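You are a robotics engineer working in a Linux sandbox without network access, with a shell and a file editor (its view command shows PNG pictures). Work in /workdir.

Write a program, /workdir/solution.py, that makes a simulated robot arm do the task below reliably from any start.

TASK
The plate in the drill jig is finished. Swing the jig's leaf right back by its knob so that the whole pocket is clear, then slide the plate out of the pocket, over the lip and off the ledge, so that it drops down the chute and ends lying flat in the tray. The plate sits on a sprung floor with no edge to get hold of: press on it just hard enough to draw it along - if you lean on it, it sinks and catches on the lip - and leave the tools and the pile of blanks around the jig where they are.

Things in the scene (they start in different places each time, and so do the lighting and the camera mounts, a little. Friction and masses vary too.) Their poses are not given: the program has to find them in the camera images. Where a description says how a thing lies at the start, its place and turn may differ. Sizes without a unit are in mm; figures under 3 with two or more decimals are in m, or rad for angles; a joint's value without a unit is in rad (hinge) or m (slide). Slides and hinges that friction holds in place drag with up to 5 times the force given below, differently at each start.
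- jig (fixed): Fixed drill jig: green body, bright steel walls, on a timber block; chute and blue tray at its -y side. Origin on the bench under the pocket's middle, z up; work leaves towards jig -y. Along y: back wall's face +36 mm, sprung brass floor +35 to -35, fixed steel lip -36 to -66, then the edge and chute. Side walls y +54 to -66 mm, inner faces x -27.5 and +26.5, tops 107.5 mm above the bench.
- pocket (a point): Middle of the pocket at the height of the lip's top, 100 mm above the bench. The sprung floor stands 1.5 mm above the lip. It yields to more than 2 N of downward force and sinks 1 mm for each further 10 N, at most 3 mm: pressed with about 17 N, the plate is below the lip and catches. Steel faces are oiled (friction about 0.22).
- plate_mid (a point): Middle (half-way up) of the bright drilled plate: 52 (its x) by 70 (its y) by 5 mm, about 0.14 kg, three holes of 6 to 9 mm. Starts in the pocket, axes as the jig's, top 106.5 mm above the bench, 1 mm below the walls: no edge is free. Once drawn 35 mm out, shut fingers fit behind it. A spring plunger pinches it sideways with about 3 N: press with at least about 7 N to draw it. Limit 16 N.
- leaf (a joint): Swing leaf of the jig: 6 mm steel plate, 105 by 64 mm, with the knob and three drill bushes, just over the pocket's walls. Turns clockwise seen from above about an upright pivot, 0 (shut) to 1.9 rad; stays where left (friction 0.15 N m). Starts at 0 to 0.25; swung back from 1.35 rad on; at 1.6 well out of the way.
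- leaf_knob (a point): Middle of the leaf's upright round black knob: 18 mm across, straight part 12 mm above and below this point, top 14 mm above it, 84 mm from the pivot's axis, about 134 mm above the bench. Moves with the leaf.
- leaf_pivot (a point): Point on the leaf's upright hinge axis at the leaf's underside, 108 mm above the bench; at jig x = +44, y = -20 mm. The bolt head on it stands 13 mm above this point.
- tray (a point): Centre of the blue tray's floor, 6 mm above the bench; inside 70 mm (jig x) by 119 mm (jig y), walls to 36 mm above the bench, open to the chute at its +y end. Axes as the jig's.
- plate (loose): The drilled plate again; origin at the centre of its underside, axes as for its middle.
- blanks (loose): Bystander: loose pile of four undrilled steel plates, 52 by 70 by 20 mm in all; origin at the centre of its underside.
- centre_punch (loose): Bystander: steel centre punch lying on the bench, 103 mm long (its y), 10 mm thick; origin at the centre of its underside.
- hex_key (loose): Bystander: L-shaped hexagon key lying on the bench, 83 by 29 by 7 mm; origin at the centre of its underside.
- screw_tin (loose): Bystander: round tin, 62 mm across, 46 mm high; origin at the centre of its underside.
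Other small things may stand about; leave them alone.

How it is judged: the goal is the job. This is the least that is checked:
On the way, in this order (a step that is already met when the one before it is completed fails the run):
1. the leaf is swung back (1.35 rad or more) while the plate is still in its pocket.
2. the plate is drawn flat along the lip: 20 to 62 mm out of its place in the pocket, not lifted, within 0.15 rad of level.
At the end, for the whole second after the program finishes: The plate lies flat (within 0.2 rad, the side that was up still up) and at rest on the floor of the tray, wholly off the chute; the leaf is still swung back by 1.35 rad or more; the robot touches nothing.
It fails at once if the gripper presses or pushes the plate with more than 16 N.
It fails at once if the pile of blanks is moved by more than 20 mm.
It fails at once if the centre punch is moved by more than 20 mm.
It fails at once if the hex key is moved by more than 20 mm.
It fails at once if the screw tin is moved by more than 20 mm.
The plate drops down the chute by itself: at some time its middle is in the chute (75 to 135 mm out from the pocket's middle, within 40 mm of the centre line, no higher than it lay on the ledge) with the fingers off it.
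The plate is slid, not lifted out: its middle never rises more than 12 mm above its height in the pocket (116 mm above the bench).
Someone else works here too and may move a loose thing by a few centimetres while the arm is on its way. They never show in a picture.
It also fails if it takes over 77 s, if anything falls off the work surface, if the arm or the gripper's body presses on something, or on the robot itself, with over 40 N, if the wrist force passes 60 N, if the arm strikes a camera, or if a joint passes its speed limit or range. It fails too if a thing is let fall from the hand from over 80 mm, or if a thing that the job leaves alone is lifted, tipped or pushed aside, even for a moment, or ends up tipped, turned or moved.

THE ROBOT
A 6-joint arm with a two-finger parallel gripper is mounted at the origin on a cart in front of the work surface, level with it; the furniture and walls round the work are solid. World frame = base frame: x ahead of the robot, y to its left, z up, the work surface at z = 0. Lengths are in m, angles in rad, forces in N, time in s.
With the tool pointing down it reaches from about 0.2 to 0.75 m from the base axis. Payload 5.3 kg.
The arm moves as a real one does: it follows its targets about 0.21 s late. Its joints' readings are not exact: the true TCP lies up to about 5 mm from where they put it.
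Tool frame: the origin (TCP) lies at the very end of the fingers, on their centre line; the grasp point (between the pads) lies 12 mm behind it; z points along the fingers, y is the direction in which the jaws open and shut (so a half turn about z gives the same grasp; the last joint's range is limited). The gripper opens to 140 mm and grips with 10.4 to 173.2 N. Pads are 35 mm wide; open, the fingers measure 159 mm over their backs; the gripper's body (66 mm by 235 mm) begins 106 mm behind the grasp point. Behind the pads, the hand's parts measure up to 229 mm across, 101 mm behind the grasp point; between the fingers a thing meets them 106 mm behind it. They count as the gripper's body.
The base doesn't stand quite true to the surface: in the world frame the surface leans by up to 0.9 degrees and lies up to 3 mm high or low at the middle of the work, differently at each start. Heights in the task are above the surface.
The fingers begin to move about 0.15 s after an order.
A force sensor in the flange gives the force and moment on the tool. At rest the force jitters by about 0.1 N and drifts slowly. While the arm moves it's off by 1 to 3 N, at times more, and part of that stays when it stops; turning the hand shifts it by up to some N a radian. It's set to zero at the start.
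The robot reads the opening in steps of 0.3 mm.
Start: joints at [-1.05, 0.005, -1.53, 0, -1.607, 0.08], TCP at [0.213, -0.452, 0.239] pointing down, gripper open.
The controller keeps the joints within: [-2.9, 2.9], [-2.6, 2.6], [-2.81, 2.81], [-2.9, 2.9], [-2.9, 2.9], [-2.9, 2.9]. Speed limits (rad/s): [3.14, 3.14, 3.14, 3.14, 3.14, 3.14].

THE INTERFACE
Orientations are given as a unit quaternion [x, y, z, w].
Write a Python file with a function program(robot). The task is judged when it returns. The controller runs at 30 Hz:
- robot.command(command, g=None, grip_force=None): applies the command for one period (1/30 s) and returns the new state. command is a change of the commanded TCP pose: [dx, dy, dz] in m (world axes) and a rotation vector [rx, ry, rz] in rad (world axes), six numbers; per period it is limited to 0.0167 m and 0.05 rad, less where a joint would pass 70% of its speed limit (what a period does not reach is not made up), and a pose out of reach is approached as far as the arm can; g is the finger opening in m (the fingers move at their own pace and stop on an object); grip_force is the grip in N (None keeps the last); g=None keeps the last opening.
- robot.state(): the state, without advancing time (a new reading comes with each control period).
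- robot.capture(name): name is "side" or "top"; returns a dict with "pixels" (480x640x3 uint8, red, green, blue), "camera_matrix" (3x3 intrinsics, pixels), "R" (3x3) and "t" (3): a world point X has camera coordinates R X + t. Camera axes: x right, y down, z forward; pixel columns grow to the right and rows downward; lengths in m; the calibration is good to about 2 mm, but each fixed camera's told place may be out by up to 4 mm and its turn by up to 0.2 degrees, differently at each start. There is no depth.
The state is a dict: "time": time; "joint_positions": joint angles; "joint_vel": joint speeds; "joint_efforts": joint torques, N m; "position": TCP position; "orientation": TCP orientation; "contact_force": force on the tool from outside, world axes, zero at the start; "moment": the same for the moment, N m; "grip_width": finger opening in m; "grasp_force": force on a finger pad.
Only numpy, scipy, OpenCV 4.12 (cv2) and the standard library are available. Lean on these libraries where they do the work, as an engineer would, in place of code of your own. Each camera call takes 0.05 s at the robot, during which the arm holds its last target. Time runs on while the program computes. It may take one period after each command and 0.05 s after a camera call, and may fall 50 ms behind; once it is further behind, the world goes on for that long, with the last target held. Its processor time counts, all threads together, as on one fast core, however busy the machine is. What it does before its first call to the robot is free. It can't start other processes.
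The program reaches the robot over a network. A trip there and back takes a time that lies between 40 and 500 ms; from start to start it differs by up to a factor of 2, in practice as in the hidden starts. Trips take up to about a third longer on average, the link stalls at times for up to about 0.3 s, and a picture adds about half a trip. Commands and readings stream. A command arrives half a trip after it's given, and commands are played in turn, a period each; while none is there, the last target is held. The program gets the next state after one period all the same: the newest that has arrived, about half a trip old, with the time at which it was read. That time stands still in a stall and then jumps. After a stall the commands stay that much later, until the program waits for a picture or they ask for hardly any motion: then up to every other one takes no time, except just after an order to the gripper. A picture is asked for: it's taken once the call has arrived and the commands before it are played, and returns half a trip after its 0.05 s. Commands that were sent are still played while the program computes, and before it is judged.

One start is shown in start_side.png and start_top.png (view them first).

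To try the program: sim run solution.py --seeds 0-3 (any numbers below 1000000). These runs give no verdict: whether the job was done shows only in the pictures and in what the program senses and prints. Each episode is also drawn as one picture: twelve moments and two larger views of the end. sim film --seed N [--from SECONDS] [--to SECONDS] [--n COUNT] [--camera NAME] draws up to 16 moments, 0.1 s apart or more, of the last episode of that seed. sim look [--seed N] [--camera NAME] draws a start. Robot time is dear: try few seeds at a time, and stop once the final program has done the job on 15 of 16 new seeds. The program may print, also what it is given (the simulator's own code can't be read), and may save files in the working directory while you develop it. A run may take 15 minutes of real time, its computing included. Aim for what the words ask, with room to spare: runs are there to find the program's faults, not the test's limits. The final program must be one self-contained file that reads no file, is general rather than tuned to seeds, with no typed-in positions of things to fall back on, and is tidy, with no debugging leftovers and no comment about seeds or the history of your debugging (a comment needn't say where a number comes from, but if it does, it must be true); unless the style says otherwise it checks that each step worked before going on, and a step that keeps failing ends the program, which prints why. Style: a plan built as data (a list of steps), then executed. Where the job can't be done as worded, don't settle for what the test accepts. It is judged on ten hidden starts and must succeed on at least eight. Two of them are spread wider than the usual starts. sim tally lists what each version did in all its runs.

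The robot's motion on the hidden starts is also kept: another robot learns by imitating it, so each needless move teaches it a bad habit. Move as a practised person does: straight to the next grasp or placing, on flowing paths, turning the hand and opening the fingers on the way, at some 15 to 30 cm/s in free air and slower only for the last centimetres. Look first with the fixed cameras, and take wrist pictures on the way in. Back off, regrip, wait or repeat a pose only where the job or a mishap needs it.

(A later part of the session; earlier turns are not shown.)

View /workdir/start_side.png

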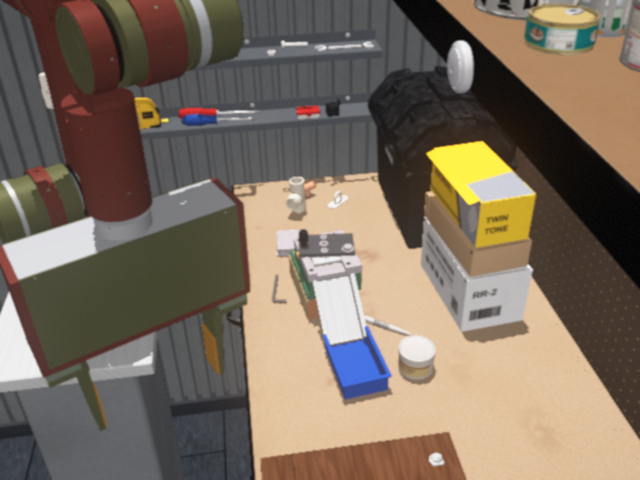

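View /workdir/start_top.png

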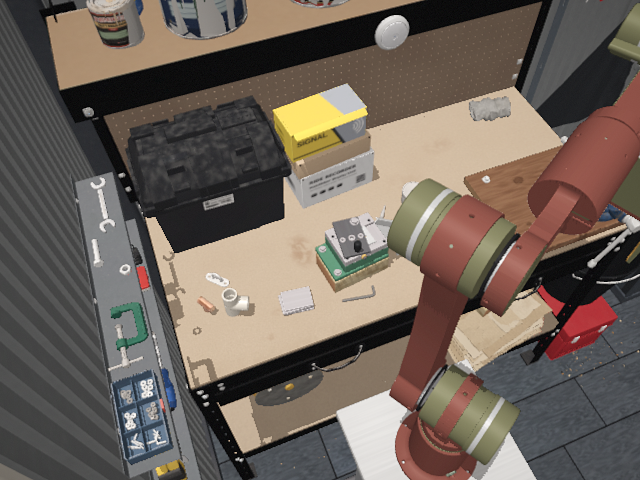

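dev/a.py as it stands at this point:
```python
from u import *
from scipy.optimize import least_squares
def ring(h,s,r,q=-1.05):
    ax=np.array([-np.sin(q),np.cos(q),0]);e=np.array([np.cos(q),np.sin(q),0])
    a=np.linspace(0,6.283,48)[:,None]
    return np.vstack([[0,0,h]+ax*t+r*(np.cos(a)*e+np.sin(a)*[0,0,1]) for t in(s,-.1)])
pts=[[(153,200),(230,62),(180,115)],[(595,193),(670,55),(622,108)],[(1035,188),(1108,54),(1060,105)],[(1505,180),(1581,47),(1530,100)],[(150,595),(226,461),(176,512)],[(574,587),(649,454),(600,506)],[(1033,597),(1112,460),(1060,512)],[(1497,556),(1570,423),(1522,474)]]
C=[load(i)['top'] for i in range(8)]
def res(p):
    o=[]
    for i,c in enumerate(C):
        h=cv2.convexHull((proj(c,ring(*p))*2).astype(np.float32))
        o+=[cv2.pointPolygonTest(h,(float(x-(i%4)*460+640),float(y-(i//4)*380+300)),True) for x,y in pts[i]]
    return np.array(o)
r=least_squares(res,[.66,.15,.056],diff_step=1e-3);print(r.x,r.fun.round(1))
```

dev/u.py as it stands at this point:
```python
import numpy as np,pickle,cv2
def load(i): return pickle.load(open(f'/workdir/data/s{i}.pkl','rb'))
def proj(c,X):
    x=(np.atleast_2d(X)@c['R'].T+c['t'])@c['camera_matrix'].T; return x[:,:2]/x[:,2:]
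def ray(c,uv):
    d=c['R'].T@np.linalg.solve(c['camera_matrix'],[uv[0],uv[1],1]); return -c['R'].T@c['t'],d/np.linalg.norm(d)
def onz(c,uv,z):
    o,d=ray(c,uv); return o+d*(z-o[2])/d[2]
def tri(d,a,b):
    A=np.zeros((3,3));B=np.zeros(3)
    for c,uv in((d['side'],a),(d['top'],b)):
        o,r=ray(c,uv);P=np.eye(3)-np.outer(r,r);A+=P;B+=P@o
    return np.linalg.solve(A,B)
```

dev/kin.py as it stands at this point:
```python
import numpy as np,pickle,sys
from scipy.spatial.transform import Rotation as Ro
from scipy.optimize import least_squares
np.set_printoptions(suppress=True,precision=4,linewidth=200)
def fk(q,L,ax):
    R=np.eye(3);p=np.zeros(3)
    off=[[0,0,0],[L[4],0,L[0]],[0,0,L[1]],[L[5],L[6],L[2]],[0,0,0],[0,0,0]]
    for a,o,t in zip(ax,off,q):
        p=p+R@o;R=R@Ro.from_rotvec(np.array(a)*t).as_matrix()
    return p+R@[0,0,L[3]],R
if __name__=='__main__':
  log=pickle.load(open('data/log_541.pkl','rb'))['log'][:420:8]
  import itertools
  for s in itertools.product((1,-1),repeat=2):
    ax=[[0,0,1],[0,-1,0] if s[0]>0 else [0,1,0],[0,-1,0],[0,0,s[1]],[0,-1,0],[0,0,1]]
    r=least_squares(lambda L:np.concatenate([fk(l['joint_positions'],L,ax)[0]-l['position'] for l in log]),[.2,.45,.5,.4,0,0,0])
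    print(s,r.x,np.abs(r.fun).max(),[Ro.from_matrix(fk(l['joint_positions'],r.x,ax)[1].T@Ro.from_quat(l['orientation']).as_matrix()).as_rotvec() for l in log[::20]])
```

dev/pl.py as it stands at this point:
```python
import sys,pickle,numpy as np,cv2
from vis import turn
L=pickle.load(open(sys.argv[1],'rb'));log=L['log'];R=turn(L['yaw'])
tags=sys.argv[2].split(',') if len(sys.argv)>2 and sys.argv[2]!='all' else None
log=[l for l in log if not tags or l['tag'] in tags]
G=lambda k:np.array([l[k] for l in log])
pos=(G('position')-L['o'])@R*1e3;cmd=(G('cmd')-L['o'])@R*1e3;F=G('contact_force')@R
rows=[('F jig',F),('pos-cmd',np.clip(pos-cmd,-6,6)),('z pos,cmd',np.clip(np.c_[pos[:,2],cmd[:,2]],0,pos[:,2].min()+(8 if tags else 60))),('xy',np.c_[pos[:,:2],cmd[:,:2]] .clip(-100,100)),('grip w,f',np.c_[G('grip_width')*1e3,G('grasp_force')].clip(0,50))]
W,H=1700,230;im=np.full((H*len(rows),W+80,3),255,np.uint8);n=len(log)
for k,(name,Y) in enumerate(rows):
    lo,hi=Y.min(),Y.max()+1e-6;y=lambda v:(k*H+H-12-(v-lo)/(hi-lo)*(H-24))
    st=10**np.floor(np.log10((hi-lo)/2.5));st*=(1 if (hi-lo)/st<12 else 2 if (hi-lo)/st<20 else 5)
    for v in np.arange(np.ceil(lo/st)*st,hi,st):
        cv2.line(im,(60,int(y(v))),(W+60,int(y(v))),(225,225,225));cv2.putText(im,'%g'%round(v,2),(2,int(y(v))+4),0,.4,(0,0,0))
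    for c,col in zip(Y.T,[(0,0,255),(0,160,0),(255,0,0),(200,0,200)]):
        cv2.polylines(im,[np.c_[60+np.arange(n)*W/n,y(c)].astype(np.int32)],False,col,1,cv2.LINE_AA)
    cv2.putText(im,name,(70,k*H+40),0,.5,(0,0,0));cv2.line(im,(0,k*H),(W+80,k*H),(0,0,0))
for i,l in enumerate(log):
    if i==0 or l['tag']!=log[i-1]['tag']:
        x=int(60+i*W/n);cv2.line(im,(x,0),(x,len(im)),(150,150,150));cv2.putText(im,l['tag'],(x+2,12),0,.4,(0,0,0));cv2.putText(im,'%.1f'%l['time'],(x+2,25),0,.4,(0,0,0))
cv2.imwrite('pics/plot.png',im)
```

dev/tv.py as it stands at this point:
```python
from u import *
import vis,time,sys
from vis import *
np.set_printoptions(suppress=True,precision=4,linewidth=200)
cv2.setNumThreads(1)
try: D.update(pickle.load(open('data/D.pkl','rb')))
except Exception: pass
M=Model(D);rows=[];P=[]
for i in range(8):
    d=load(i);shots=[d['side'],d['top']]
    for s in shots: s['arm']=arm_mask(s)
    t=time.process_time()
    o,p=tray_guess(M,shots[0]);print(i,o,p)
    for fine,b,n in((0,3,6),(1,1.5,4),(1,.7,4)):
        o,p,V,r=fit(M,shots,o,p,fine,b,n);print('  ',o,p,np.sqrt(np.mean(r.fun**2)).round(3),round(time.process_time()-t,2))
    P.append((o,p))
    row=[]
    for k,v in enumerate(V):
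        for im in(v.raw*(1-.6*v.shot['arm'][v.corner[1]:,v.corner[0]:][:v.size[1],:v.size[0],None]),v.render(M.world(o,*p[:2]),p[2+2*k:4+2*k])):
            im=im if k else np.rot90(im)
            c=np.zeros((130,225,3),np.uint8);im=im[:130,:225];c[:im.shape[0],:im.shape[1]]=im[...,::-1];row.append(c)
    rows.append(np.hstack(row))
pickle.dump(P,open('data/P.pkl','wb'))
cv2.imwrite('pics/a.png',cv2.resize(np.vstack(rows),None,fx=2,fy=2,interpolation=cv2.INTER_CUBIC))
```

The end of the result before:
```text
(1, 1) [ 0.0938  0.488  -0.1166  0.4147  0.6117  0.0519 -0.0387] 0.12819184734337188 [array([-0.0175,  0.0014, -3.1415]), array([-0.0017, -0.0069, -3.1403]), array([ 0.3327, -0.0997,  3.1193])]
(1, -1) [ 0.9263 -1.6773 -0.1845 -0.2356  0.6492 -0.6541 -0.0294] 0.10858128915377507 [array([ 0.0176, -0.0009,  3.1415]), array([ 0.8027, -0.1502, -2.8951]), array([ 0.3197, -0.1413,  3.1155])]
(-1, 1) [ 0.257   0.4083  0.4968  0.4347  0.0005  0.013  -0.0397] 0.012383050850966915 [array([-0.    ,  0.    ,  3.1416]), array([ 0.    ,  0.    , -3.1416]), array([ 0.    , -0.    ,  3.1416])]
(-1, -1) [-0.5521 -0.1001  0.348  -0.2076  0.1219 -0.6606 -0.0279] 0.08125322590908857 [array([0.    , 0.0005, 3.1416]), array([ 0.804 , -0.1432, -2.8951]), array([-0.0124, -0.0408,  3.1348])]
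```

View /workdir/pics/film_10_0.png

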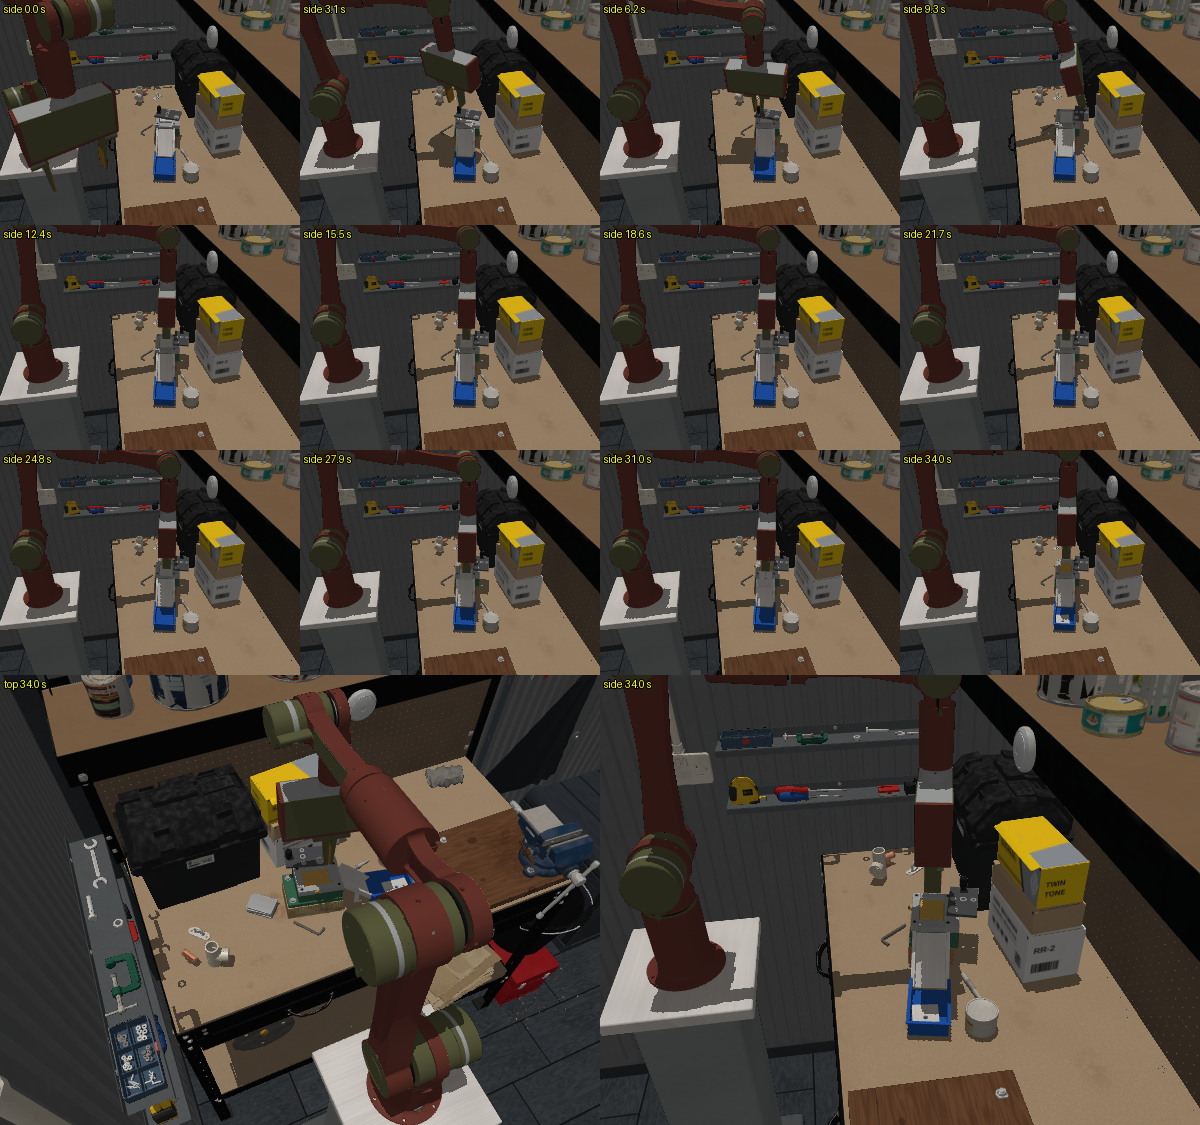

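```bash
cd /workdir; cat > dev/kin.py <<'E'
import numpy as np,pickle,sys
from scipy.spatial.transform import Rotation as Ro
from scipy.optimize import least_squares
np.set_printoptions(suppress=True,precision=4,linewidth=200)
AX=np.array([[0,0,1],[0,1,0],[0,-1,0],[0,0,1],[0,-1,0],[0,0,1]])
def fk(q,L,J=False):
    R=np.eye(3);p=np.zeros(3);P=[];Z=[]
    off=[[0,0,0],[L[4],L[7],L[0]],[L[9],0,L[1]],[L[5],0,L[2]],[0,0,0],[L[8],L[6],0]]
    for a,o,t in zip(AX,off,q):
        p=p+R@o;P.append(p);Z.append(R@a);R=R@Ro.from_rotvec(a*t).as_matrix()
    p=p+R@[0,0,L[3]];R=R@np.diag([-1,-1,1])
    if J: return np.array([np.r_[np.cross(z,p-o),z] for z,o in zip(Z,P)]).T
    return p,R
if __name__=='__main__':
    log=pickle.load(open('data/log_541.pkl','rb'))['log'][:420:8]+pickle.load(open('data/log_453.pkl','rb'))['log'][::8]
    r=least_squares(lambda L:np.concatenate([fk(l['joint_positions'],L)[0]-l['position'] for l in log]),[.2,.45,.5,.4,0,0,0,0,0,0])
    print(r.x,np.abs(r.fun).max());np.save('data/L.npy',r.x)
E
python3 dev/kin.py
cat > dev/pj.py <<'E'
from kin import *
import cv2
L=np.load('data/L.npy');log=pickle.load(open(sys.argv[1],'rb'))['log']
q=log[0]['joint_positions'].copy()
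for l in log:
    for _ in range(3):
        p,R=fk(q,L);q=q+np.linalg.solve(fk(q,L,1),np.r_[l['cmd']-p,(Ro.from_quat(l['cq'])*Ro.from_matrix(R).inv()).as_rotvec()])
    l['qc']=q
tags=sys.argv[2].split(',');log=[l for l in log if l['tag'] in tags]
G=lambda k:np.array([l[k] for l in log]);Q=G('joint_positions');C=G('qc');T=G('joint_efforts')
print(fk(Q[-1],L,1))
W,H=850,190;im=np.full((H*6,2*(W+70),3),255,np.uint8);n=len(log)
for k in range(6):
  for x0,Y in((0,np.c_[Q[:,k]-Q[0,k],C[:,k]-Q[0,k]]*1e3),(W+70,np.c_[(C-Q)[:,k].clip(-.012,.012)*1e3,T[:,k]-T[0,k]])):
    lo,hi=Y.min(),Y.max()+1e-6;y=lambda v:(k*H+H-12-(v-lo)/(hi-lo)*(H-24))
    st=10**np.floor(np.log10((hi-lo)/2.5));st*=(1 if (hi-lo)/st<12 else 2 if (hi-lo)/st<20 else 5)
    for v in np.arange(np.ceil(lo/st)*st,hi,st):
        cv2.line(im,(x0+60,int(y(v))),(x0+W+60,int(y(v))),(225,225,225));cv2.putText(im,'%g'%round(v,2),(x0+20,int(y(v))+4),0,.4,(0,0,0))
    for c,col in zip(Y.T,[(0,0,255),(0,160,0)]):
        cv2.polylines(im,[np.c_[x0+60+np.arange(n)*W/n,y(c)].astype(np.int32)],False,col,1,cv2.LINE_AA)
    cv2.line(im,(0,k*H),(2*W+140,k*H),(0,0,0))
    for i,l in enumerate(log):
      if k==0 and(i==0 or l['tag']!=log[i-1]['tag']):
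        x=int(x0+60+i*W/n);cv2.line(im,(x,0),(x,len(im)),(150,150,150));cv2.putText(im,l['tag'],(x+2,12),0,.4,(0,0,0))
cv2.imwrite('pics/plot.png',im)
E
python3 dev/pj.py data/log_541.pkl down,rest,press,drag,stop
```

View /workdir/pics/plot.png

```text
[ 0.2521  0.3975  0.4966  0.4289 -0.      0.     -0.0548  0.0148 -0.     -0.    ] 7.269346236071783e-11
[[ 0.0795 -0.1427  0.5351  0.0204  0.4276  0.    ]
 [ 0.5363  0.0109 -0.0409  0.4185 -0.0331 -0.    ]
 [-0.     -0.5408  0.4851 -0.0519  0.0003 -0.    ]
 [ 0.      0.0762 -0.0762  0.9734 -0.0771  0.0011]
 [ 0.      0.9971 -0.9971 -0.0744 -0.997   0.0038]
 [ 1.      0.      0.     -0.2166 -0.0039 -1.    ]]
```

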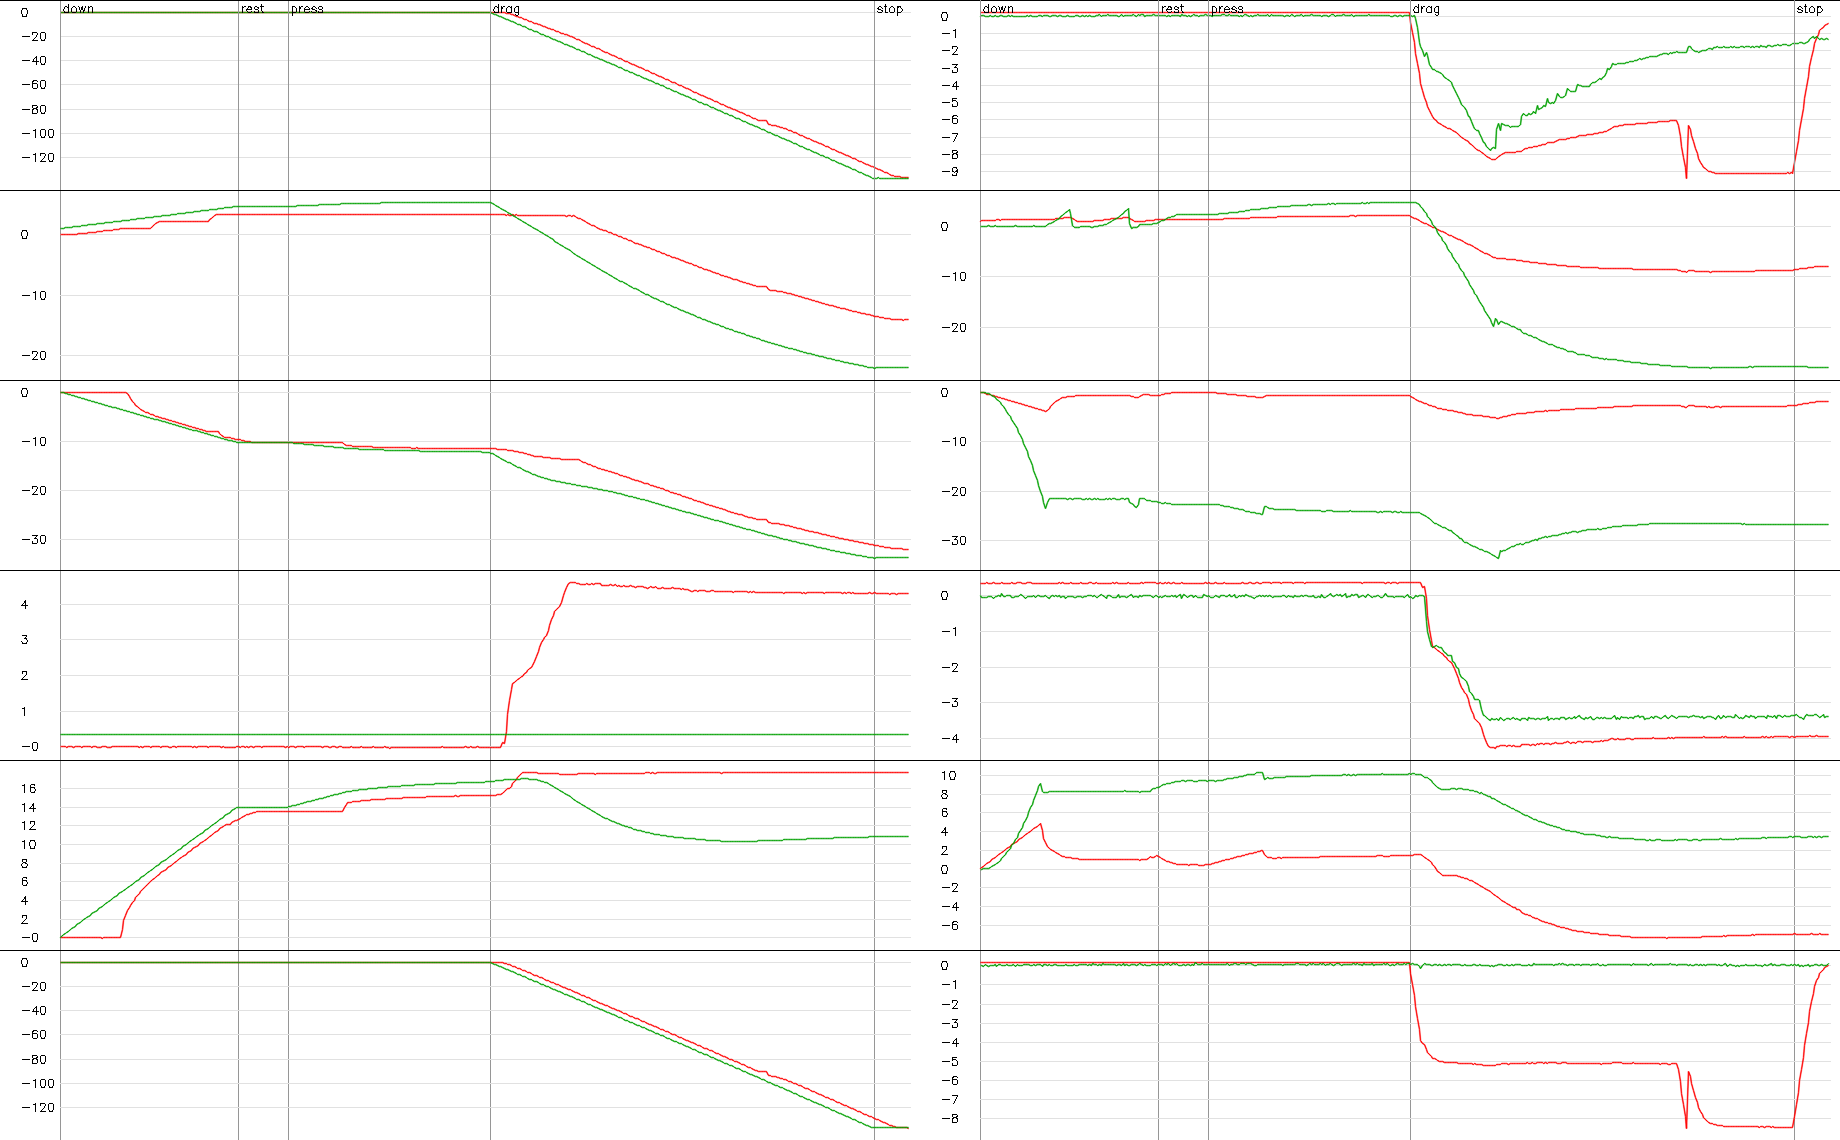

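```bash
cd /workdir; cat > solution.py <<'E'
"""Swing the drill jig's leaf back, then draw the plate out so that it drops into the tray.

The jig is found by fitting a solid model of it to both fixed cameras. The hand's path
round the hinge then tells where the jig is in the arm's own coordinates. The plate is
drawn off the ledge in one stroke, under force control, with the shut fingertips.
"""
from collections import deque
from dataclasses import dataclass, field
from typing import Callable

import cv2
import numpy as np
from scipy.interpolate import BPoly
from scipy.optimize import least_squares
from scipy.spatial.transform import Rotation

cv2.setNumThreads(1)

MM = 1e-3
DT = 1 / 30
UP = np.array([0.0, 0.0, 1.0])

# The jig, in its own frame.
PIVOT = np.array([44.0, -20.0, 0.0]) * MM
KNOB_ARM = np.array([-82.0, 20.0, 0.0]) * MM    # pivot to knob, leaf shut
KNOB_WIDTH = 18 * MM
KNOB_GRASP_HEIGHT = 140 * MM
PLATE_TOP = 106.5 * MM
PLATE_LENGTH = 70 * MM
POCKET_BACK = 35 * MM
LEDGE = -66 * MM
CHUTE_END = -154 * MM
TRAY_END = -270 * MM

# The arm.
GRASP_DEPTH = 12 * MM       # TCP to grasp point
PAD_HALF_WIDTH = 17.5 * MM
LOOP_DELAY = 0.35           # s from a command to the reading that shows it
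PRESS_STIFFNESS = 3.5 / MM  # N/m, arm and sprung floor in series
FREE_SPEED = 0.2            # m/s, mean over a free move
TURN_SPEED = 0.9            # rad/s, mean over a free move


class Mishap(Exception):
    """A step did not have the effect it should."""


def turn(angle):
    """Rotation matrix about the upright axis."""
    c, s = np.cos(angle), np.sin(angle)
    return np.array([[c, -s, 0], [s, c, 0], [0, 0, 1]])


@dataclass
class Jig:
    origin: np.ndarray
    yaw: float
    leaf: float

    def world(self, points):
        return self.origin + np.asarray(points) @ turn(self.yaw).T

    def local(self, point):
        return (point - self.origin) @ turn(self.yaw)


# ------------------------------------------------------------------ the jig's looks

def box(material, x0, x1, y0, y1, z0, z1, rise=0):
    """Faces of a box (mm) whose +y end is raised by `rise`."""
    corners = np.array([[x, y, z + rise * (y == y1)] for x in (x0, x1) for y in (y0, y1) for z in (z0, z1)])
    quads = ((0, 1, 3, 2), (4, 6, 7, 5), (0, 4, 5, 1), (2, 3, 7, 6), (1, 5, 7, 3))
    return [(material, side, corners[list(quad)] * MM) for side, quad in enumerate(quads)]


def stud(material, x, y, radius, z0, z1):
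    """An upright cylinder (mm), drawn as one patch."""
    angles = np.linspace(0, 2 * np.pi, 12, endpoint=False)
    rims = [[x + radius * np.cos(a), y + radius * np.sin(a), z] for z in (z0, z1) for a in angles]
    return [(material, -1, np.array(rims) * MM)]


class JigModel:
    """Flat-coloured faces of the jig, listed far to near as the cameras see them."""

    def __init__(self):
        body = [
            box("timber", -50, 59, -66, 85, 0, 49),
            box("green", -46, 57, -66, 81, 49, 59),
            *(stud("bolt", x, 68, 9, 59, 61) for x in (-31, 45)),
            box("green", -43.5, 57, -66, 54, 59, 92),
            box("steel", -43.5, 57, -66, 54, 92, 100),
            box("steel", 26.5, 57, -66, 54, 100, 107.5),
            box("steel", -43.5, 57, 36, 54, 100, 107.5),
            box("plate", -26, 26, -35, 35, 101.5, 106.5),
            box("steel", -43.5, -27.5, -66, 54, 100, 107.5),
            *(stud("screw", x, y, 3, 107.5, 107.6) for x in (-35, 35) for y in (-54, 45)),
            box("blue", -39, 39, -272.5, -149, 0, 6),
            box("blue", 35, 39, -272.5, -149, 0, 36),
            box("blue", 35, 41.5, -275.5, -149, 33, 36),
            box("chute", 32, 39.5, -154, -69, 13, 26, rise=79),
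            box("chute", -32, 32, -154, -69, 11, 13, rise=79),
            box("chute", -39.5, -32, -154, -69, 13, 26, rise=79),
            box("blue", -39, -35, -272.5, -149, 0, 36),
            box("blue", -39, 39, -272.5, -269.5, 0, 36),
            box("blue", -41.5, -35, -275.5, -149, 33, 36),
            box("blue", -41.5, 41.5, -275.5, -269.5, 33, 36),
        ]
        leaf = [
            box("leaf", -48, 57, -31.5, 33, 108, 114),
            stud("bolt", 44, -20, 11, 114, 116),
            stud("bolt", 44, -20, 7, 116, 121),
            *(stud("bush", 0, y, radius, 114, 116) for y, radius in ((-21.5, 7), (0, 8), (21.5, 7))),
            stud("knob", -38, 0, 6, 114, 148),
            stud("knob", -38, 0, 9, 121, 145),
        ]
        faces = sum(body + leaf, [])
        self.kinds = sorted({face[:2] for face in faces})
        self.points = np.vstack([face[2] for face in faces])
        ends = np.cumsum([len(face[2]) for face in faces])
        self.faces = [(slice(end - len(points), end), 1 + self.kinds.index((material, side)), side < 0)
                      for (material, side, points), end in zip(faces, ends)]
        self.on_leaf = slice(ends[len(sum(body, [])) - 1], None)

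    def corners(self, jig):
        points = self.points.copy()
        points[self.on_leaf] = PIVOT + (points[self.on_leaf] - PIVOT) @ turn(-jig.leaf).T
        return jig.world(points)

    def draw(self, pixels, size, colours, zoom):
        """Picture of the model with its corners at `pixels`; colours[0] is the background."""
        image = np.empty((size[1] * zoom, size[0] * zoom, 3), np.uint8)
        cv2.rectangle(image, (0, 0), image.shape[1::-1], colours[0], -1)
        fixed_point = np.round(((pixels + 0.5) * zoom - 0.5) * 16).astype(np.int32)
        for span, kind, is_round in self.faces:
            polygon = cv2.convexHull(fixed_point[span]) if is_round else fixed_point[span]
            if is_round or cv2.contourArea(polygon, True) < 0:
                cv2.fillConvexPoly(image, polygon, colours[kind], cv2.LINE_8, 4)
        return cv2.resize(image, size, interpolation=cv2.INTER_AREA)


MODEL = JigModel()


# ------------------------------------------------------------------ seeing

def project(shot, points):
    image = (np.atleast_2d(points) @ shot["R"].T + shot["t"]) @ shot["camera_matrix"].T
    return image[:, :2] / image[:, 2:]


def blueness(pixels):
    r, g, b = np.moveaxis(pixels.astype(np.float32), -1, 0)
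    return np.clip(((b - r) / (r + g + b + 30) - 0.08) / 0.12, 0, 1) * (b > g)


def greenness(pixels):
    r, g, b = np.moveaxis(pixels.astype(np.float32), -1, 0)
    return np.clip(((g - np.maximum(r, b)) / (r + g + b + 30) - 0.02) / 0.04, 0, 1)


def elbow_mask(shot, base_angle):
    """Pixels hidden by the elbow while the upper arm stands upright."""
    angles = np.linspace(0, 2 * np.pi, 24)
    drum = np.array([[0.054 * np.cos(a), y, 0.65 + 0.054 * np.sin(a)] for y in (0.157, -0.1) for a in angles])
    mask = np.zeros(shot["pixels"].shape[:2], np.uint8)
    cv2.fillConvexPoly(mask, cv2.convexHull(project(shot, drum @ turn(base_angle).T).astype(np.int32)), 1)
    return mask > 0


def guess_from_tray(shot):
    """Rough pose of the jig from the blue patch that is most nearly the tray's size."""
    count, labels, stats, _ = cv2.connectedComponentsWithStats((blueness(shot["pixels"]) > 0.9).astype(np.uint8))
    eye = -shot["R"].T @ shot["t"]
    patches = []
    for label in 1 + np.flatnonzero(stats[1:, cv2.CC_STAT_AREA] > 500):
        v, u = np.nonzero(labels == label)
        rays = np.c_[u, v, np.ones(len(u))] @ np.linalg.inv(shot["camera_matrix"]).T @ shot["R"]
        ground = (eye + rays * (18 * MM - eye[2]) / rays[:, 2:])[:, :2].astype(np.float32)
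        rect = cv2.minAreaRect(ground)
        patches.append((np.linalg.norm(np.sort(rect[1]) / MM - (88, 175)), ground.mean(0), cv2.boxPoints(rect)))
    if not patches:
        raise Mishap("no blue tray in the side picture")
    _, middle, corners = min(patches, key=lambda patch: patch[0])
    axis = max(corners[1] - corners[0], corners[2] - corners[1], key=np.linalg.norm)
    axis = axis / np.linalg.norm(axis) * np.sign(axis @ (middle - eye[:2]))
    return Jig(np.r_[middle + 222 * MM * axis, 0], np.arctan2(-axis[0], axis[1]), 0.125)


class View:
    """Compares one picture with the model along the model's edges.

    A coarse view compares only blue and green; a fine one takes each face's colour from the picture.
    """

    def __init__(self, shot, jig, shift, fine, blur):
        self.shot, self.blur, self.zoom = shot, blur, 4 if fine else 2
        pixels = project(shot, MODEL.corners(jig)) + shift
        self.corner = np.maximum(np.floor(pixels.min(0)) - 12, 0).astype(int)
        far = np.minimum(np.ceil(pixels.max(0)) + 12, shot["pixels"].shape[1::-1]).astype(int)
        if min(far - self.corner) < 24:
            raise Mishap("the jig would lie outside a picture")
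        self.size = tuple(int(n) for n in far - self.corner)
        window = np.s_[self.corner[1]:far[1], self.corner[0]:far[0]]
        crop = shot["pixels"][window]
        kinds = range(len(MODEL.kinds) + 1)
        labels = MODEL.draw(pixels - self.corner, self.size, [(k, k, k) for k in kinds], 1)[..., 0]
        band = np.ones((5, 5) if fine else (15, 15), np.uint8)
        self.mask = (cv2.morphologyEx(labels, cv2.MORPH_GRADIENT, band) > 0) & ~shot["hidden"][window]
        if fine:
            samples = [crop[self.mask & (labels == k)] for k in kinds]
            self.colours = [tuple(np.median(s, 0)) if len(s) else (128, 128, 128) for s in samples]
        else:
            self.colours = [(0, 0, 0)] + [(255 * (m == "blue"), 255 * (m == "green"), 0) for m, _ in MODEL.kinds]
            crop = 255 * np.dstack([blueness(crop), greenness(crop), np.zeros(crop.shape[:2])])
        self.seen = cv2.GaussianBlur(crop.astype(np.float32), (0, 0), blur)[self.mask]

    def drawn(self, corners, shift):
        image = MODEL.draw(project(self.shot, corners) + shift - self.corner, self.size, self.colours, self.zoom)
        return cv2.GaussianBlur(image.astype(np.float32), (0, 0), np.hypot(self.blur, 0.7))[self.mask]

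    def residual(self, corners, shift):
        error = (self.drawn(corners, shift) - self.seen) / 40
        return (error / np.sqrt(1 + (error ** 2).sum(1, keepdims=True) / 4)).ravel()

    def explained(self, corners, shift):
        """Share of the picture's variance that the model accounts for."""
        return 1 - np.mean((self.drawn(corners, shift) - self.seen) ** 2) / self.seen.var(0).mean()


def refine(shots, jig, shifts, fine, blur):
    """Align the model in each picture, then triangulate the pocket.

    Returns the jig, each camera's remaining pixel shift and how well each picture is explained.
    """
    views = [View(shot, jig, shift, fine, blur) for shot, shift in zip(shots, shifts)]
    steps = np.array([0.01, 0.03, 0.5, 0.5, 0.5, 0.5])  # yaw, leaf, a pixel shift for each picture

    def misfit(x):
        corners = MODEL.corners(Jig(jig.origin, *x[:2]))
        leaf_prior = [(x[1] - jig.leaf) * (3 if fine else 300)]
        return np.concatenate([v.residual(corners, s) for v, s in zip(views, x[2:].reshape(2, 2))] + [leaf_prior])

    def slopes(x):
        return np.column_stack([(misfit(x + e) - misfit(x - e)) / (2 * e.sum()) for e in np.diag(steps)])

    x = least_squares(misfit, np.r_[jig.yaw, jig.leaf, shifts.ravel()], slopes,
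                      x_scale=steps, max_nfev=6, xtol=1e-3, ftol=1e-3).x
    aligned, shifts = Jig(jig.origin, *x[:2]), x[2:].reshape(2, 2)
    scores = [v.explained(MODEL.corners(aligned), s) for v, s in zip(views, shifts)]

    def pocket_pixels(origin):
        return np.vstack([project(shot, origin + PLATE_TOP * UP) for shot in shots])

    seen = pocket_pixels(jig.origin) + shifts
    origin = least_squares(lambda o: np.r_[(seen - pocket_pixels(o)).ravel() / 1.8, o[2] / (2.5 * MM)], jig.origin).x
    return Jig(origin, *x[:2]), seen - pocket_pixels(origin), scores


def strip(shot, jig, shift, ys, height):
    """Colours across the channel's middle, one row for each jig y."""
    points = [[x, y, height] for y in ys for x in np.linspace(-16, 16, 9) * MM]
    grid = (project(shot, jig.world(points)) + shift).reshape(len(ys), -1, 2).astype(np.float32)
    return cv2.remap(shot["pixels"], grid, None, cv2.INTER_LINEAR)


# ------------------------------------------------------------------ moving

def hand(heading, lean):
    """Fingers down, jaws along `heading`, tilted about the jaws' axis by `lean`."""
    return Rotation.from_euler("ZXY", [heading - np.pi / 2, 0, np.pi]) * Rotation.from_rotvec([0, lean, 0])


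def ease(duration):
    """Progress from 0 to 1, a value for each period, starting and ending at rest."""
    count = int(np.ceil(duration / DT))
    return 0.5 - 0.5 * np.cos(np.pi * np.arange(1, count + 1) / count)


class Arm:
    """Keeps the commanded pose and the newest reading."""

    def __init__(self, robot):
        self.robot, self.state, self.fresh = robot, robot.state(), True
        self.position, self.lean = self.state["position"].copy(), 0.0
        self.rotation = Rotation.from_quat(self.state["orientation"])
        jaws = self.rotation.apply([0, 1, 0])
        self.heading = np.arctan2(jaws[1], jaws[0]) % (2 * np.pi)

    @property
    def pad_load(self):
        """Load on both pads together; unlike the wrist sensor it does not drift."""
        return 2 * self.state["grasp_force"]

    def go(self, position, heading, lean, opening=None, grip=None):
        rotation = hand(heading, lean)
        change = np.r_[position - self.position, (rotation * self.rotation.inv()).as_rotvec()]
        state = self.robot.command(change, opening, grip)
        self.fresh, self.state = state["time"] > self.state["time"], state
        self.position, self.heading, self.lean, self.rotation = np.array(position), heading, lean, rotation

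    def hold(self, opening=None, grip=None):
        self.go(self.position, self.heading, self.lean, opening, grip)

    def hold_until(self, done, timeout):
        for _ in range(int(timeout / DT)):
            self.hold()
            if done():
                return True
        return False

    def glide(self, controls, heading, lean, opening=None, opening_from=0.0, least_time=0.6, guarded=True):
        """Follow a Bezier curve from here, turning the hand and working the fingers on the way."""
        curve = BPoly(np.array([self.position, *controls])[:, None], [0, 1])(np.linspace(0, 1, 200))
        arc = np.r_[0, np.cumsum(np.linalg.norm(np.diff(curve, axis=0), axis=1))]
        start = np.array([self.heading, self.lean])
        swivel = np.array([heading, lean]) - start
        upward = self.state["contact_force"][2]
        for u in ease(max(arc[-1] / FREE_SPEED, np.linalg.norm(swivel) / TURN_SPEED, least_time)):
            point = [np.interp(u * arc[-1], arc, axis) for axis in curve.T]
            self.go(np.array(point), *(start + u * swivel), opening if u >= opening_from else None)
            if guarded and self.state["contact_force"][2] - upward > 14:
                raise Mishap("the hand came down on something")

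    def rise(self, height, opening=None):
        self.glide([self.position + height * UP], self.heading, self.lean, opening, guarded=False)


class HingeTracker:
    """Recursive least squares for the hinge's offset, from hand poses with the knob between the pads.

    The unknowns are the hinge's x and y offsets and how far along the pads the knob sits.
    """

    def __init__(self, pivot, along_pads):
        self.pivot = pivot
        same_cause = np.r_[-along_pads[:2], 1] / (1.5 * MM)
        self.information = np.diag([1, 1, 0]) / (6 * MM) ** 2 + np.outer(same_cause, same_cause)
        self.evidence, self.estimate = np.zeros(3), np.zeros(3)

    @property
    def offset(self):
        return np.r_[self.estimate[:2], 0]

    def update(self, state, side, error):
        """Take in a reading; `side` is the pad that touches if the jaws are not quite home. Returns the knob's spoke."""
        rotation = Rotation.from_quat(state["orientation"])
        jaws = rotation.apply([0, 1, 0])
        along_pads = np.cross(UP, jaws)
        slack = max(state["grip_width"] - KNOB_WIDTH, 0) / 2
        knob = state["position"] - rotation.apply([0, 0, GRASP_DEPTH]) + side * slack * jaws
        spoke = (knob + self.estimate[2] * along_pads - self.pivot - self.offset)[:2]
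        outward = spoke / np.linalg.norm(spoke)
        row = np.r_[outward, -outward @ along_pads[:2]]
        excess = np.linalg.norm(spoke) - np.linalg.norm(KNOB_ARM) + row @ self.estimate
        self.information += np.outer(row, row) / error ** 2
        self.evidence += row * excess / error ** 2
        self.estimate = np.linalg.solve(self.information, self.evidence)
        return spoke


# ------------------------------------------------------------------ the steps

class Job:
    """The steps of the plan, and what they have found out so far."""

    def __init__(self, robot):
        self.robot, self.arm = robot, Arm(robot)
        self.seen = None                # the jig where the cameras put it
        self.jig = None                 # the jig where the arm feels it
        self.side_shift = None          # the side camera's error, pixels
        self.touching_side = 0.0
        self.plate_back = POCKET_BACK   # jig y of the plate's back edge
        self.roll = 0.0

    @property
    def channel_heading(self):
        """Heading of jaws that lie along the pocket; of the two, the one the last joint can reach."""
        return self.jig.yaw + 1.5 * np.pi

    def knob_pose(self, angle, back, lean):
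        """Hand on the knob at a leaf angle. It leans behind the knob, so away from the shelf once the leaf is back."""
        heading = self.channel_heading + back - angle
        grasp = self.jig.world(PIVOT + turn(-angle) @ KNOB_ARM + KNOB_GRASP_HEIGHT * UP)
        return grasp + hand(heading, lean).apply([0, 0, GRASP_DEPTH]), heading

    def holds_knob(self):
        state = self.arm.state
        return state["grasp_force"] > 4 and state["grip_width"] > KNOB_WIDTH - 2.5 * MM

    def find_jig(self):
        shots = [self.robot.capture(name) for name in ("side", "top")]
        for shot in shots:
            shot["hidden"] = elbow_mask(shot, self.arm.state["joint_positions"][0])
        jig, shifts = guess_from_tray(shots[0]), np.zeros((2, 2))
        for fine, blur in ((False, 3.0), (True, 1.5), (True, 0.7)):
            jig, shifts, scores = refine(shots, jig, shifts, fine, blur)
        if min(scores) < 0.5 or np.abs(shifts).max() > 7 or not -0.15 < jig.leaf < 0.5:
            raise Mishap("the jig's model does not fit the pictures")
        self.seen, self.side_shift = jig, shifts[0]
        self.jig = Jig(jig.origin, jig.yaw, jig.leaf)
        return f"at {jig.origin.round(3)}, turned {jig.yaw:.2f}, leaf {jig.leaf:.2f}, fit {min(scores):.2f}"

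    def grip_knob(self, back, lean, opening, grip):
        arm = self.arm
        goal, heading = self.knob_pose(self.jig.leaf, back, lean)
        fingers = hand(heading, lean).apply([0, 0, 1])
        reach = min(0.12, np.linalg.norm(goal - arm.position))
        arm.glide([goal - reach * fingers, goal - 0.6 * reach * fingers, goal], heading, lean, opening)
        arm.hold()
        arm.hold(0.0, grip)
        free_force, widths = arm.state["contact_force"], deque(maxlen=3)
        for _ in range(int(2 / DT)):
            arm.hold()
            if arm.pad_load < 1:
                free_force = arm.state["contact_force"]
            elif arm.fresh:
                widths.append(arm.state["grip_width"])
                if len(widths) == widths.maxlen and np.ptp(widths) < 1 * MM:
                    break
        if not self.holds_knob():
            raise Mishap("the knob is not between the fingers")
        self.touching_side = np.sign((arm.state["contact_force"] - free_force) @ arm.rotation.apply([0, 1, 0]))

    def swing_leaf(self, back, lean, grip, speed, enough):
        arm, jig = self.arm, self.jig
        hinge = HingeTracker(jig.world(PIVOT), np.cross(UP, arm.rotation.apply([0, 1, 0])))
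        hinge.update(arm.state, self.touching_side, 0.7 * MM)
        first, correction = jig.leaf, np.zeros(3)
        angles = first + (back - first) * ease(max((back - first) / speed, 0.6))
        for count, angle in enumerate(np.r_[angles, np.full(int(1.5 / DT), back)]):
            position, heading = self.knob_pose(angle, back, lean)
            along_pads = np.cross(UP, hand(heading, lean).apply([0, 1, 0]))
            correction += 0.25 * (hinge.offset - hinge.estimate[2] * along_pads - correction)
            arm.go(position + correction, heading, lean, grip=grip if count == 6 else None)
            if arm.state["grip_width"] < KNOB_WIDTH - 4 * MM:
                raise Mishap("the knob slipped out of the fingers")
            if arm.fresh and self.holds_knob():
                spoke = hinge.update(arm.state, self.touching_side, 2 * MM)
                shut = turn(jig.yaw) @ KNOB_ARM
                jig.leaf = np.angle(complex(*shut[:2]) / complex(*spoke))
            if count >= len(angles) - 1 and jig.leaf > enough:
                break
        jig.origin = jig.origin + hinge.offset
        if jig.leaf <= enough:
            raise Mishap(f"the leaf stopped at {jig.leaf:.2f} rad")
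        return f"hinge felt {(hinge.offset[:2] / MM).round(1)} mm from where it was seen"

    def release_knob(self, opening):
        arm = self.arm
        arm.hold(opening)
        if not arm.hold_until(lambda: arm.state["grip_width"] > KNOB_WIDTH + 4 * MM, 1.5):
            raise Mishap("the fingers did not open")

    def move_over_plate(self, inset, clearance, roll_rate):
        """Slip sideways off the knob and bring the shut fingertips over the plate's back end.

        The shoulder and elbow have much dry friction: if one stops or reverses while the other moves, the
        press jumps by tens of newtons. A slow roll of the hand keeps both sliding one way throughout the
        stroke. Its sense is chosen to add to what the stroke itself asks of them.
        """
        arm, jig = self.arm, self.jig
        goal = jig.world([0, self.plate_back - inset, PLATE_TOP + clearance])
        midway = jig.world([0, (self.plate_back - inset + LEDGE) / 2, 0])
        towards_base = midway @ turn(jig.yaw)[:, 1] > 0
        self.roll = roll_rate if towards_base else -roll_rate
        aside = arm.position + (goal - arm.position) @ turn(jig.yaw)[:, 0] * 0.7 * turn(jig.yaw)[:, 0]
        arm.glide([aside + 5 * MM * UP, goal + 20 * MM * UP, goal], self.channel_heading,
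                  0.01 - 4 * self.roll, opening=0.0, opening_from=0.45, least_time=1.1)

    def draw_plate(self, press, least_press, gain, speed, overhang, search_depth):
        """Come down on the plate and draw it until its middle is `overhang` beyond the ledge."""
        arm = self.arm
        out = -turn(self.jig.yaw)[:, 1]
        stroke = self.plate_back - PLATE_LENGTH / 2 - LEDGE + overhang
        start, depth, travelled, pace = arm.position + 0.0, 0.0, 0.0, 0.0
        first_lean, loads = arm.lean, []
        depths = deque([0.0], maxlen=int(LOOP_DELAY / DT) + 1)
        wrist = deque([arm.state["contact_force"][2]], maxlen=10)
        for count in range(int(12 / DT)):
            load = max(arm.pad_load, arm.state["contact_force"][2] - np.median(wrist) - 3)
            if load < 0.5 and not loads:
                wrist.append(arm.state["contact_force"][2])
            if loads or load > least_press:
                loads.append(load)
                pace = min(speed, pace + speed * DT / 0.3)
                travelled += pace * DT
            if arm.fresh:
                still_to_come = PRESS_STIFFNESS * (depth - depths[0]) if load > 0.5 else 0.0
                depth += gain * (press - load - still_to_come) * DT
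            depths.append(depth)
            lean = arm.lean + self.roll * DT
            on_edge = PAD_HALF_WIDTH * (abs(lean) - abs(first_lean))
            arm.go(start + travelled * out + (on_edge - depth) * UP, arm.heading, lean)
            if travelled >= stroke:
                return f"pressed with {min(loads):.1f} to {max(loads):.1f} N"
            if depth > search_depth:
                break
        raise Mishap("the fingers could not get a steady press on the plate")

    def lift_off(self, height):
        self.arm.rise(height)
        if not self.arm.hold_until(lambda: self.arm.pad_load < 0.5, 1.0):
            raise Mishap("the fingers still touch something")

    def check_tray(self, timeout):
        """Look for the plate on the tray's floor, with blue showing between it and the chute."""
        ys = np.arange(CHUTE_END - 2 * MM, TRAY_END + 38 * MM, -MM)
        deadline = self.arm.state["time"] + timeout
        while True:
            shot = self.robot.capture("side")
            bare = np.median(blueness(strip(shot, self.seen, self.side_shift, ys, 11 * MM)), axis=1) > 0.5
            if bare[:12].any() and (~bare[np.argmax(bare):]).sum() >= 10:
                back = ys[np.argmax(bare) + np.argmin(bare[np.argmax(bare):])]
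                return f"the plate lies {(CHUTE_END - back) / MM:.0f} mm clear of the chute"
            if self.robot.state()["time"] > deadline:
                break
        raise Mishap("the plate is not lying in the tray")


# ------------------------------------------------------------------ the plan

@dataclass
class Step:
    """An action of the Job with its settings. It checks its own effect and raises Mishap if that is wanting."""
    name: str
    action: Callable
    settings: dict = field(default_factory=dict)


SWING = dict(back=1.68, lean=0.28)
PLAN = [
    Step("find the jig", Job.find_jig),
    Step("grip the knob", Job.grip_knob, dict(SWING, opening=50 * MM, grip=10.4)),
    Step("swing the leaf back", Job.swing_leaf, dict(SWING, grip=20.0, speed=0.9, enough=1.6)),
    Step("release the knob", Job.release_knob, dict(opening=38 * MM)),
    Step("move over the plate", Job.move_over_plate, dict(inset=17 * MM, clearance=11 * MM, roll_rate=0.014)),
    Step("draw the plate", Job.draw_plate, dict(press=10.5, least_press=8.0, gain=0.5 * MM, speed=25 * MM,
                                                overhang=14 * MM, search_depth=26 * MM)),
    Step("lift off", Job.lift_off, dict(height=85 * MM)),
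    Step("check the tray", Job.check_tray, dict(timeout=2.0)),
]


def program(robot):
    job = Job(robot)
    for step in PLAN:
        try:
            note = step.action(job, **step.settings)
        except Mishap as mishap:
            print(f"stopped at '{step.name}': {mishap}")
            return
        if note:
            print(f"{step.name}: {note}")
E
cat > dev/wrap.py <<'E'

import pickle
_program=program
def program(robot):
    LOG=[];pics=[];tag=[''];J=[]
    go=Arm.go
    def lgo(s,*a,**k):
        go(s,*a,**k);LOG.append(dict(s.state,cmd=s.position,cq=s.rotation.as_quat(),tag=tag[0]))
    Arm.go=lgo
    class P:
        def __getattr__(s,n): return getattr(robot,n)
        def capture(s,n): c=robot.capture(n);pics.append(c);return c
    def tagged(st):
        act=st.action
        def f(job,**k):
            tag[0]=st.name.split()[0];J[:]=[job];return act(job,**k)
        st.action=f
    for st in PLAN: tagged(st)
    try:_program(P())
    finally:
        j=J[0];name='data/log_%d_%d.pkl'%(j.seen.origin[0]*1e3,j.seen.origin[1]*1e3+200);print(name,'roll',j.roll)
        pickle.dump(dict(log=LOG,o=j.jig.origin,yaw=j.jig.yaw,seen=(j.seen.origin,j.seen.yaw,j.seen.leaf),shift=j.side_shift,pics=pics),open(name,'wb'))
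E
cat > dev/tv2.py <<'E'
import sys;sys.path.insert(0,'.')
from u import *
from solution import *
import time
R0=np.array([[0,1,0],[1,0,0],[0,0,-1.]])
print((hand(1,.2)*(Rotation.from_matrix(turn(1)@R0)*Rotation.from_rotvec([0,.2,0])).inv()).magnitude())
for i in range(8):
    d=load(i)
    class R:
        state=lambda s:d['state']
        capture=lambda s,n:d[n]
    t=time.process_time();j=Job(R());print(j.find_jig(),time.process_time()-t,(hand(j.arm.heading,0)*j.arm.rotation.inv()).magnitude())
L=pickle.load(open('data/log_541.pkl','rb'));ims=[]
for p in L['pics']:
    ims.append(np.vstack([p[0]['pixels'][160:400,290:430],p[1]['pixels'][180:320,300:440]]))
cv2.imwrite('pics/a.png',cv2.resize(np.hstack(ims)[...,::-1],None,fx=2.7,fy=2.7,interpolation=cv2.INTER_CUBIC))
E
OMP_NUM_THREADS=1 python3 dev/tv2.py
```

View /workdir/pics/a.png

```text
1.6291861269502362e-16
at [ 0.541 -0.024  0.001], turned -0.22, leaf 0.22, fit 0.78 0.32021645299999996 0.0009455507683833217
at [ 0.499  0.016 -0.002], turned 0.19, leaf 0.01, fit 0.81 0.4516214139999999 0.000956614474163652
at [ 0.514 -0.078  0.   ], turned -0.18, leaf 0.15, fit 0.65 0.30076242500000006 0.0009699596410420423
at [ 0.496  0.047 -0.001], turned 0.04, leaf 0.03, fit 0.82 0.3950952619999999 0.000953469989691185
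at [ 0.454  0.074 -0.   ], turned -0.19, leaf 0.13, fit 0.86 0.3125774200000002 0.0009586643809144356
at [ 0.459 -0.078 -0.001], turned -0.10, leaf 0.23, fit 0.79 0.29451572299999995 0.0009437422614571927
at [ 0.485 -0.039  0.001], turned -0.06, leaf 0.03, fit 0.79 0.3543756669999998 0.0009594618944087164
at [0.526 0.021 0.   ], turned -0.12, leaf 0.11, fit 0.83 0.2583663300000003 0.0009573946234869896
```

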